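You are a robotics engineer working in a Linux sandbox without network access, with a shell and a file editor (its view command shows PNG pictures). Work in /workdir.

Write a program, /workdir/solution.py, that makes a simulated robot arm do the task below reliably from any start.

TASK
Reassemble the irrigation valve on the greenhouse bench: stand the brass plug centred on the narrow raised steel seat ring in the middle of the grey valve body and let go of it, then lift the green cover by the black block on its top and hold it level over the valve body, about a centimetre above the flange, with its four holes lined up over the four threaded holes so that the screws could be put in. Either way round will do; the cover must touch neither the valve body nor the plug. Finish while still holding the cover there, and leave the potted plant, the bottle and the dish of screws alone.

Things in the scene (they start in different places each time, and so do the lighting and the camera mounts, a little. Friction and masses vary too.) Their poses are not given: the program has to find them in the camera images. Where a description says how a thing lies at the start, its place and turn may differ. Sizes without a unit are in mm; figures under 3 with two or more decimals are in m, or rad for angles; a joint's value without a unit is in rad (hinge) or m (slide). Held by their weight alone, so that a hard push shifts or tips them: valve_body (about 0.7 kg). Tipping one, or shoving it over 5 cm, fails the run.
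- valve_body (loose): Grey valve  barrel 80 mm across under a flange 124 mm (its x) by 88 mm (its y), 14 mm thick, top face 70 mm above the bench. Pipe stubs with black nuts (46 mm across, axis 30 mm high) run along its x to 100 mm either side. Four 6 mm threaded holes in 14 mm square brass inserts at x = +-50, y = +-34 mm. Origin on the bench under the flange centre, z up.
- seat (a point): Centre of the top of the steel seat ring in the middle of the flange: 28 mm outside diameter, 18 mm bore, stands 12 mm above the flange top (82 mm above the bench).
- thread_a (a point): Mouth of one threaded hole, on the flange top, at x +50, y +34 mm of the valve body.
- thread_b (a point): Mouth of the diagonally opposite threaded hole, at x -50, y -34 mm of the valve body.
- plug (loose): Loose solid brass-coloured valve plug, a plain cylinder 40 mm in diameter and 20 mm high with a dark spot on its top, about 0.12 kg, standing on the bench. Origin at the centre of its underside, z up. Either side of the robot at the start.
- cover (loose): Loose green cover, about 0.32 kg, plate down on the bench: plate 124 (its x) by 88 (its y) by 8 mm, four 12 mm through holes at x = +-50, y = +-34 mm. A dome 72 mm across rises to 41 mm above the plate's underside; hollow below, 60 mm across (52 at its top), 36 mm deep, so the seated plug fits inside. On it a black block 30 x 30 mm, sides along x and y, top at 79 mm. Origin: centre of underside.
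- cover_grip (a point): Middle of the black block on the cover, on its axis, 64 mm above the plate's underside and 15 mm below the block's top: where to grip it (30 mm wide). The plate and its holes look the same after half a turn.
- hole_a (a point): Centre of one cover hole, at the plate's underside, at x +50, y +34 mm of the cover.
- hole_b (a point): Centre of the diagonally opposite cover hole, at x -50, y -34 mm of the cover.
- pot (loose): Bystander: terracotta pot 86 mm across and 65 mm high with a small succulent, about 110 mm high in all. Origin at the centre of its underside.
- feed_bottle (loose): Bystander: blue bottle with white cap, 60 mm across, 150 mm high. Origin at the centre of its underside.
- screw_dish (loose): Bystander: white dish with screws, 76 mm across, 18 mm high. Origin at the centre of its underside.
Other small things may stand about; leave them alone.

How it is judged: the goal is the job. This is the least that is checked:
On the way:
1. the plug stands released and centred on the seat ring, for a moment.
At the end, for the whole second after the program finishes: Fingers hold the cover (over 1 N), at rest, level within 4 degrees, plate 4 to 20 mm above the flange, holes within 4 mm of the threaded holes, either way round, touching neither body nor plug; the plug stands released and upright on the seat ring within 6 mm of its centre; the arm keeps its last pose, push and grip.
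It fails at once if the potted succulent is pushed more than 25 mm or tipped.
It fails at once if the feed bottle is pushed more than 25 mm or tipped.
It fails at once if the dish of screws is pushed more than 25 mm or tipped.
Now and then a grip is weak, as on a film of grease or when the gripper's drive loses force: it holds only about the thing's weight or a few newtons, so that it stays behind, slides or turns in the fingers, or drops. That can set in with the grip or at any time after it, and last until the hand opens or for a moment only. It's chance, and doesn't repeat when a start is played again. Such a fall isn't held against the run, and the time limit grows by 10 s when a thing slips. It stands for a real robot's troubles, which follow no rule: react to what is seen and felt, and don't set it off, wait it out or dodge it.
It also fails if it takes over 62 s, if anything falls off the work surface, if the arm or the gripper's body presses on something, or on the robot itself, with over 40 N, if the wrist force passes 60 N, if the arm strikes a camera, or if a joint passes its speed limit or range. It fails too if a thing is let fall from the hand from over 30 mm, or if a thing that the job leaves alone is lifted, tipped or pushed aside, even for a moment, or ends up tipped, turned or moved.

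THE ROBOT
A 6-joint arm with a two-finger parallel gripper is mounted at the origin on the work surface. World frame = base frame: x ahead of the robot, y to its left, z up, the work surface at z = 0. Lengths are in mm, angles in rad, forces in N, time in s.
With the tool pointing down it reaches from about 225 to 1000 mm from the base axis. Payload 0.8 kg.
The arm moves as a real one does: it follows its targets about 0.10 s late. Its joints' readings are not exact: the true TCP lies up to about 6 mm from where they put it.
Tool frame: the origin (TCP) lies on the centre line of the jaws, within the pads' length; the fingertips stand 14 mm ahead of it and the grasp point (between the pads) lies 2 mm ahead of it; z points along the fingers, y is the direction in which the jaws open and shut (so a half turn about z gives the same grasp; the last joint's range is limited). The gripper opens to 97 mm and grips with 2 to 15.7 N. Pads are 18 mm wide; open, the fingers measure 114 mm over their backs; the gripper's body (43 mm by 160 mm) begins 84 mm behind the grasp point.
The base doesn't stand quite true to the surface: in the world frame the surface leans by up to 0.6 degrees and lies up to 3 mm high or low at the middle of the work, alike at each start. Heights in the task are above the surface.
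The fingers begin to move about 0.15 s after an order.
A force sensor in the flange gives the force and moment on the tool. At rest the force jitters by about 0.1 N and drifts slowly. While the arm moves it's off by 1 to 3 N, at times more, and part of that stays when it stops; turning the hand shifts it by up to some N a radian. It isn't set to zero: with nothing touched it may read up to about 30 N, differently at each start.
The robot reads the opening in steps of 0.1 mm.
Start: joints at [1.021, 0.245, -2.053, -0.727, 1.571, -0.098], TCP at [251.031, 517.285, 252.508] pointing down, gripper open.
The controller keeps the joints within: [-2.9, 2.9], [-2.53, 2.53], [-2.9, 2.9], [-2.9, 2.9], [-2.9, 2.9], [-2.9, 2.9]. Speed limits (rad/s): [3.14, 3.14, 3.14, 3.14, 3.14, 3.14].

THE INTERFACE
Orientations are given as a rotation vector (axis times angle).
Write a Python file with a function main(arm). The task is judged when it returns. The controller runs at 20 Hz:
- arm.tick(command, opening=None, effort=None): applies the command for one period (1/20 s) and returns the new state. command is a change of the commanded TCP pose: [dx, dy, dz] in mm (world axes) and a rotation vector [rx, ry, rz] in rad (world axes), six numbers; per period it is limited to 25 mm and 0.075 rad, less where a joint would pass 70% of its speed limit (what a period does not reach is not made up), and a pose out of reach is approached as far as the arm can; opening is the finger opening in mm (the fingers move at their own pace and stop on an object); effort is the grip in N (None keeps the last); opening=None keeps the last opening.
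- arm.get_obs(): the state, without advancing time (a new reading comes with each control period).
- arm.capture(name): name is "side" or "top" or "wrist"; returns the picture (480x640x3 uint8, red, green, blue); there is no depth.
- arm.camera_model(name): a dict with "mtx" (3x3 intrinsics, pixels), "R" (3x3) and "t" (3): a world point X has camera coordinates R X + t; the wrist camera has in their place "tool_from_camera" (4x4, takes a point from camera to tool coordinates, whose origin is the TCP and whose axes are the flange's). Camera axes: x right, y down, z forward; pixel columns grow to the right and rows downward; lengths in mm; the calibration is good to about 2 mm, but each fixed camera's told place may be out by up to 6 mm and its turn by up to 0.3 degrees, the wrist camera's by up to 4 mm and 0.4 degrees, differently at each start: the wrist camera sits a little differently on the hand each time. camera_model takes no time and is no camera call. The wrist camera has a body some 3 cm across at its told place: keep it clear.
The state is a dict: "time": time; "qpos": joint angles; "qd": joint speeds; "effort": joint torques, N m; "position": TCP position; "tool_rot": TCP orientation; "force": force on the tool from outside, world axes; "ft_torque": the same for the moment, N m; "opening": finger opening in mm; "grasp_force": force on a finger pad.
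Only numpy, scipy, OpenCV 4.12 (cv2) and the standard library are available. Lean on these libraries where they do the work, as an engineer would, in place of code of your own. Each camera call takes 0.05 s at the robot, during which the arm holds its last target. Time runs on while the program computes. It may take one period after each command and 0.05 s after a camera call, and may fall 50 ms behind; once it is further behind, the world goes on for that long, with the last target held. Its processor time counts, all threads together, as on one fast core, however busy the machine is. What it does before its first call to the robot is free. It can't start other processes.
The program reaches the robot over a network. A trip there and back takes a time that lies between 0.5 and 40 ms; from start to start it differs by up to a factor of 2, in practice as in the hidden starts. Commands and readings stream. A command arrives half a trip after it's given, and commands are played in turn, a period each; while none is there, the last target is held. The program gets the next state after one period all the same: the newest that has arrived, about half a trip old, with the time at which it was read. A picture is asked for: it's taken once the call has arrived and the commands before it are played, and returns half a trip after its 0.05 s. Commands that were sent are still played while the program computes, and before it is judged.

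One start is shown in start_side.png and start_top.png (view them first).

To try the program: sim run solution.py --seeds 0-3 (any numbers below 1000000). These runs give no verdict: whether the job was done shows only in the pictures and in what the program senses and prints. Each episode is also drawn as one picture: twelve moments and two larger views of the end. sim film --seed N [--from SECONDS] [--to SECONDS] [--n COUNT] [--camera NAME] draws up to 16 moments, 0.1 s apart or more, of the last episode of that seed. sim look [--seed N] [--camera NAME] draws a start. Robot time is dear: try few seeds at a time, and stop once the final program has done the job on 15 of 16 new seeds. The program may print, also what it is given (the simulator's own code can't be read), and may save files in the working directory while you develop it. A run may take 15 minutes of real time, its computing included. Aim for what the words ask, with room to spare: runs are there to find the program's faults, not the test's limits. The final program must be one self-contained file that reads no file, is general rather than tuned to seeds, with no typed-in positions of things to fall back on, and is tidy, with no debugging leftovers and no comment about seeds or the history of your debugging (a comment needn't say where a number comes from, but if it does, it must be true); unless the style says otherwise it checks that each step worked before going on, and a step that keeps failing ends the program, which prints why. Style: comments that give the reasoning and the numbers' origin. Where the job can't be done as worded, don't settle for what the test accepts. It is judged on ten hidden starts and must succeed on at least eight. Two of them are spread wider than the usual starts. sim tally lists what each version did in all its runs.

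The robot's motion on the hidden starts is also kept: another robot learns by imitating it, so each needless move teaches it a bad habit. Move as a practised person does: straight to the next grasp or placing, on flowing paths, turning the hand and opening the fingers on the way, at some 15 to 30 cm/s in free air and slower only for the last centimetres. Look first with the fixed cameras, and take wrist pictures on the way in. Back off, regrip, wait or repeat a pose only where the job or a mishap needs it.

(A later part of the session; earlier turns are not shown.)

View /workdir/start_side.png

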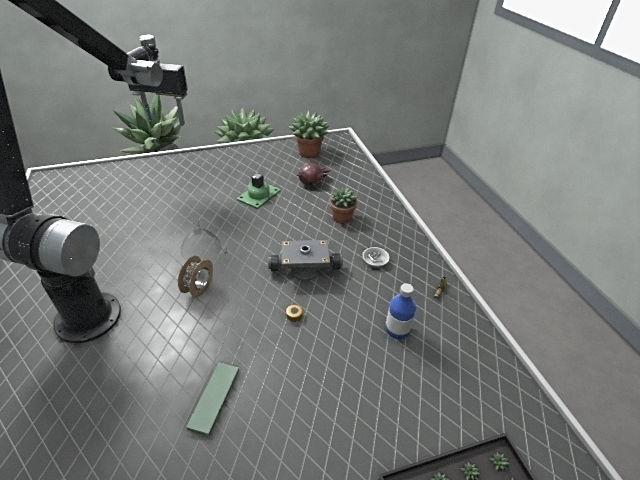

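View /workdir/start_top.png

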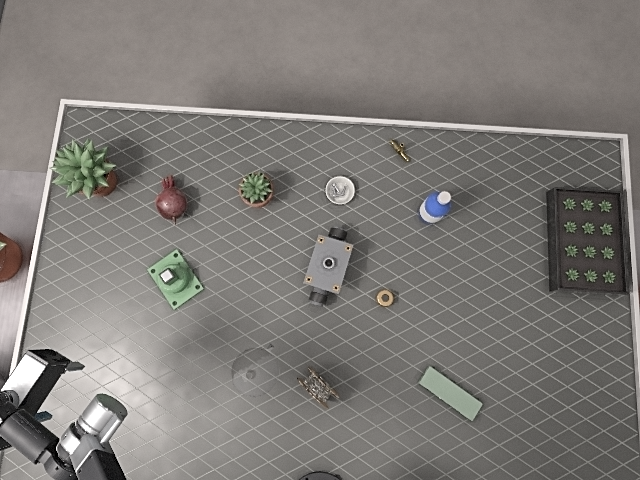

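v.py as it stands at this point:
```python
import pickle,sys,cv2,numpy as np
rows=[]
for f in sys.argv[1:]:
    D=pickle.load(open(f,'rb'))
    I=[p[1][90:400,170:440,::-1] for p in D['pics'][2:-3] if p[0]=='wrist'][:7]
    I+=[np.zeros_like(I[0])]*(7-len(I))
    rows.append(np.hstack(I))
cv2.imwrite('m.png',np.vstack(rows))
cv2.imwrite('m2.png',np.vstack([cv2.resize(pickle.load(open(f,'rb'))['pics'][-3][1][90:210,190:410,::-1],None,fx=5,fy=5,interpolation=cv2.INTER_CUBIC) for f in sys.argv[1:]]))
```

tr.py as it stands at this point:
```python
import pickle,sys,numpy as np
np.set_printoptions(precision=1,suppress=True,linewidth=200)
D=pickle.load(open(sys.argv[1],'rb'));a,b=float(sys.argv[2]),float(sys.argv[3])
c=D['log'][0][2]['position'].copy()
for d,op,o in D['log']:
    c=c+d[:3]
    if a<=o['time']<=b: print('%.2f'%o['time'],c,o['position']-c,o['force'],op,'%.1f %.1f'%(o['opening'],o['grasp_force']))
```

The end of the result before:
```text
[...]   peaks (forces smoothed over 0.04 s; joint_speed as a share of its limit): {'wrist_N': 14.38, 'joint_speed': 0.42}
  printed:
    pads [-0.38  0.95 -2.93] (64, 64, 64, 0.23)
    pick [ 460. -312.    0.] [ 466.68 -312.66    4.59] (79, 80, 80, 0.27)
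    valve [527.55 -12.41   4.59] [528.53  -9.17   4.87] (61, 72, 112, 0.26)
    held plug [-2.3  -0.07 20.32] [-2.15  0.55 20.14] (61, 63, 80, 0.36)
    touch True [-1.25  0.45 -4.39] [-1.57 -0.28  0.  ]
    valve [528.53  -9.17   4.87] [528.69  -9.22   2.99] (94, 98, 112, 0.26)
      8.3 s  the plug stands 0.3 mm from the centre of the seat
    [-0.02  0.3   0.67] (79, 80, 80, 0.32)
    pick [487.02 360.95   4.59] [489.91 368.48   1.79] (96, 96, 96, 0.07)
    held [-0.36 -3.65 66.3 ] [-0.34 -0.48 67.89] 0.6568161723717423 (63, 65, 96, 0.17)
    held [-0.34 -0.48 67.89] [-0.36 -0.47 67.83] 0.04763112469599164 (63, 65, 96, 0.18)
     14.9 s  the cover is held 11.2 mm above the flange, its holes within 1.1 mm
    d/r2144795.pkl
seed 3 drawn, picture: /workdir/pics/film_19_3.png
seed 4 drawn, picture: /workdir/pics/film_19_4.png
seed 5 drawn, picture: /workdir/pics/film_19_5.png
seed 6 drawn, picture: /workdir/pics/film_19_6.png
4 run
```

```bash
cd /workdir; python3 v.py d/r2144750.pkl d/r2144760.pkl d/r2144782.pkl d/r2144795.pkl;  python3 tr.py d/r2144760.pkl 7.2 9.2;python3 tr.py d/r2144795.pkl 10.2 12.0
```

View /workdir/m.png

```text
7.22 [ 525.9 -164.2  149. ] [-2.3 35.9  5. ] [-5.   3.8 -2.5] 64.0 64.0 0.0
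7.27 [ 526.7 -177.1  148.5] [-2.2 35.1  5.5] [-4.9  5.4 -1.4] 64.0 64.0 0.0
7.32 [ 527.4 -188.5  147. ] [-2.  32.8  7. ] [-3.4  4.2 -0.6] 64.0 64.0 0.0
7.37 [ 527.9 -197.8  144.7] [-1.6 28.9  9.1] [-4.3  4.1 -2.2] 64.0 64.0 0.0
7.42 [ 528.3 -204.7  141.9] [-1.2 23.7 11.1] [-4.2  5.  -2.3] 64.0 64.0 0.0
7.47 [ 528.6 -209.1  138.9] [-0.8 17.8 12.4] [-4.   4.9 -1.5] 64.0 64.0 0.0
7.52 [ 528.7 -211.5  136.1] [-0.9 12.2 12.2] [-5.3  3.7 -1.7] 64.0 64.0 0.0
7.57 [ 528.8 -212.4  133.8] [-0.7  7.1 10.9] [-4.3  3.9 -1.2] 64.0 64.0 0.0
7.70 [ 528.8 -212.8  131.9] [-0.8  1.7  4. ] [-3.8  4.5 -2.1] 64.0 64.0 0.0
7.75 [ 528.7 -213.6  130. ] [-0.6  2.2  4.6] [-4.   4.6 -2.1] 64.0 64.0 0.0
7.80 [ 528.7 -214.5  127.6] [-0.2  2.8  6.1] [-3.7  4.7 -1.9] 64.0 64.0 0.0
7.85 [ 528.7 -215.2  124. ] [0.1 3.  8.2] [-3.9  4.6 -1.4] 64.0 64.0 0.0
7.90 [ 528.7 -215.7  119.2] [ 0.4  2.6 10.9] [-3.7  5.3 -1.6] 64.0 64.0 0.0
7.95 [ 528.7 -215.7  113.6] [ 0.9  1.5 13.7] [-4.6  5.8 -1.7] 64.0 64.0 0.0
8.00 [ 528.7 -215.7  107.6] [ 1.6  0.5 15.9] [-4.7  5.5 -1.6] 64.0 64.0 0.0
8.05 [ 528.4 -215.8  101.5] [ 2.8 -0.2 17.3] [-4.   4.1 -1.4] 64.0 64.0 0.0
8.10 [ 527.9 -215.7   95.5] [ 4.3 -1.  18.1] [-4.6  3.6 -2.3] 64.0 64.0 0.0
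8.15 [ 527.2 -215.5   89.4] [ 5.4 -1.7 18.2] [-4.2  3.3 -1.2] 64.0 64.0 0.0
8.20 [ 526.4 -215.2   83.8] [ 5.9 -2.  17.6] [-3.9  3.6 -2.1] 64.0 64.0 0.0
8.25 [ 525.7 -214.9   79.1] [ 5.9 -2.2 16. ] [-3.9  4.5 -1.1] 64.0 64.0 0.0
8.30 [ 525.1 -214.6   75.4] [ 5.6 -2.1 13.7] [-4.   5.1 -1.4] 64.0 64.0 0.0
8.35 [ 524.7 -214.4   73. ] [ 4.9 -1.9 10.6] [-4.3  4.9 -2.1] 64.0 64.0 0.0
8.40 [ 524.5 -214.3   71.7] [ 3.8 -1.4  7.3] [-5.   4.6 -2.5] 64.0 64.0 0.0
8.45 [ 524.6 -214.3   71.2] [ 2.4 -0.7  4.2] [-5.   4.5 -2.1] 0.0 64.0 0.0
8.50 [ 524.9 -214.4   71.2] [ 1.2 -0.1  2. ] [-5.1  4.4 -2.3] 0.0 64.0 0.0
8.55 [ 525.4 -214.6   71.2] [0.3 0.3 1. ] [-4.3  4.3 -2.3] 0.0 64.0 0.0
8.60 [ 526.  -214.9   71.2] [-0.3  0.5  0.9] [-4.1  3.9 -2.1] 0.0 63.4 0.0
8.65 [ 526.6 -215.2   71.2] [-0.8  0.8  0.9] [-3.9  4.2 -2. ] 0.0 59.0 0.0
8.70 [ 527.2 -215.4   71.2] [-1.4  1.   0.9] [-4.   4.3 -2.2] 0.0 52.6 0.0
8.75 [ 527.8 -215.7   71.2] [-2.   1.3  0.9] [-3.9  4.5 -2. ] 0.0 45.6 0.0
8.80 [ 528.4 -215.9   71.2] [-2.7  1.6  0.6] [-3.8  4.4 -1.8] 0.0 38.3 0.0
8.85 [ 528.4 -215.9   71.2] [-2.6  1.9  0.2] [-2.8  6.2 -0.3] 0.0 31.0 0.6
8.90 [ 528.4 -215.9   71.2] [-2.2  1.6  0.2] [-5.8  5.5  1.8] 0.0 29.9 15.0
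8.95 [ 528.4 -215.9   72.1] [-1.8  1.3 -0.6] [-5.5  5.2  1.2] 0.0 29.9 15.0
9.00 [ 528.5 -215.8   74.5] [-1.5  1.2 -2.9] [-5.2  4.9 -0.6] 0.0 29.9 15.0
9.05 [ 528.5 -215.8   79. ] [-1.4  1.1 -7.5] [-6.7  5.4  2.2] 0.0 29.9 15.0
9.10 [ 528.5 -215.8   85.9] [ -1.4   1.  -14.3] [-2.4  4.3 -1.1] 0.0 29.9 15.0
9.15 [ 528.5 -215.8   95.2] [ -2.4   1.4 -22.7] [-4.   4.2 -5.6] 0.0 29.9 15.0
9.20 [ 528.5 -215.8  106.7] [ -3.7   2.  -30.2] [-4.9  4.6 -6.2] 0.0 29.9 15.0
10.22 [487.  360.9 134.5] [ 0.8 -5.1 11.6] [-3.   1.1  1.8] 64.0 64.0 0.0
10.35 [487.1 361.4 132.6] [-0.4 -0.6  6.5] [-3.6  1.4  0.6] 64.0 64.0 0.0
10.40 [487.5 362.8 130.7] [-0.6 -1.7  7. ] [-3.8  0.8  1.4] 64.0 64.0 0.0
10.45 [488.  364.6 128.1] [-0.7 -3.   8.1] [-3.2  1.2  1.3] 64.0 64.0 0.0
10.50 [488.5 366.4 124.2] [-0.6 -3.8  9.9] [-3.1  1.3  1.8] 64.0 64.0 0.0
10.55 [488.8 367.7 119.1] [-0.4 -3.6 12.2] [-2.8  1.2  1.6] 64.0 64.0 0.0
10.60 [488.9 368.2 113.2] [ 0.2 -2.3 14.5] [-3.1  0.6  1.7] 64.0 64.0 0.0
10.65 [488.9 368.2 106.7] [ 0.6 -0.7 16. ] [-3.   0.   1.7] 64.0 64.0 0.0
10.70 [488.9 368.2 100.2] [ 0.9  0.3 16.6] [-2.3  0.1  1.3] 64.0 64.0 0.0
10.75 [488.8 368.2  93.7] [ 1.8  1.1 16.9] [-3.4 -0.3  0.8] 64.0 64.0 0.0
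10.80 [488.4 368.   87.2] [ 2.9  2.  17.2] [-3.   0.7  0.5] 64.0 64.0 0.0
10.85 [488.  367.6  81.2] [ 4.3  2.9 17.1] [-2.5  0.8  1.8] 64.0 64.0 0.0
10.90 [487.3 367.2  76.2] [ 5.2  3.4 16. ] [-2.8  0.2  2.3] 64.0 64.0 0.0
10.95 [486.6 366.7  72.3] [ 5.4  3.6 13.6] [-3.6  0.9  1.6] 64.0 64.0 0.0
11.00 [486.  366.3  69.7] [ 4.6  3.1 10.2] [-2.7  1.1  2.1] 64.0 64.0 0.0
11.05 [485.7 366.1  68.3] [3.4 2.4 6.7] [-3.7  1.2  1.3] 64.0 64.0 0.0
11.10 [485.6 366.   67.8] [2.  1.6 3.7] [-3.4  1.1  1.1] 0.0 64.0 0.0
11.15 [485.9 366.2  67.8] [0.9 0.9 1.6] [-2.5  1.3  0.9] 0.0 64.0 0.0
11.20 [486.3 366.4  67.8] [0.1 0.5 0.8] [-2.4  0.9  1.2] 0.0 64.0 0.0
11.25 [486.8 366.7  67.8] [-0.3  0.2  0.8] [-2.9  1.2  1.4] 0.0 63.0 0.0
11.30 [487.3 366.9  67.8] [-0.8 -0.   0.8] [-2.9  1.   1.4] 0.0 58.0 0.0
11.35 [487.8 367.2  67.8] [-1.3 -0.3  0.8] [-2.7  1.1  1.4] 0.0 51.5 0.0
11.40 [488.3 367.5  67.8] [-1.8 -0.6  0.8] [-2.8  1.1  1.4] 0.0 44.4 0.0
11.45 [488.8 367.7  67.8] [-2.3 -0.9  0.6] [-2.9  0.9  1.3] 0.0 37.0 0.0
11.50 [488.8 367.8  67.8] [-2.2 -0.8  0.3] [-7.5 -1.6  9.9] 0.0 30.0 12.3
11.55 [488.8 367.8  68.6] [-1.9 -0.7 -0.4] [-4.4  0.1  5.5] 0.0 30.0 15.0
11.60 [488.8 367.9  70.8] [-1.7 -0.6 -2.6] [-4.7  0.2  4.4] 0.0 30.0 15.0
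11.65 [488.8 367.9  75. ] [-1.6 -0.6 -6.8] [-5.  -0.3  6. ] 0.0 30.0 15.0
11.70 [488.9 367.9  81.4] [ -1.5  -0.5 -13.1] [-1.2  2.   2.2] 0.0 30.0 15.0
11.75 [488.9 368.   90.1] [ -2.6  -1.2 -21.1] [-2.4  1.3 -3.2] 0.0 29.9 14.9
11.80 [488.9 368.  100.7] [ -3.8  -2.  -28.2] [-2.8  1.  -3.5] 0.0 29.9 14.9
11.85 [488.9 368.  112.8] [ -4.2  -2.3 -33. ] [-1.9  0.6 -3.1] 0.0 29.9 14.9
11.90 [489.  367.2 125.6] [ -4.1  -1.4 -36. ] [-3.7  0.5 -2.7] 0.0 29.9 14.9
11.95 [489.2 364.9 138.5] [ -4.    1.2 -37.1] [-3.3 -0.1 -3.4] 0.0 29.9 14.9
12.00 [489.7 360.5 151.3] [ -4.3   5.7 -37.1] [-3.6  0.1 -2.5] 0.0 29.9 14.9
```

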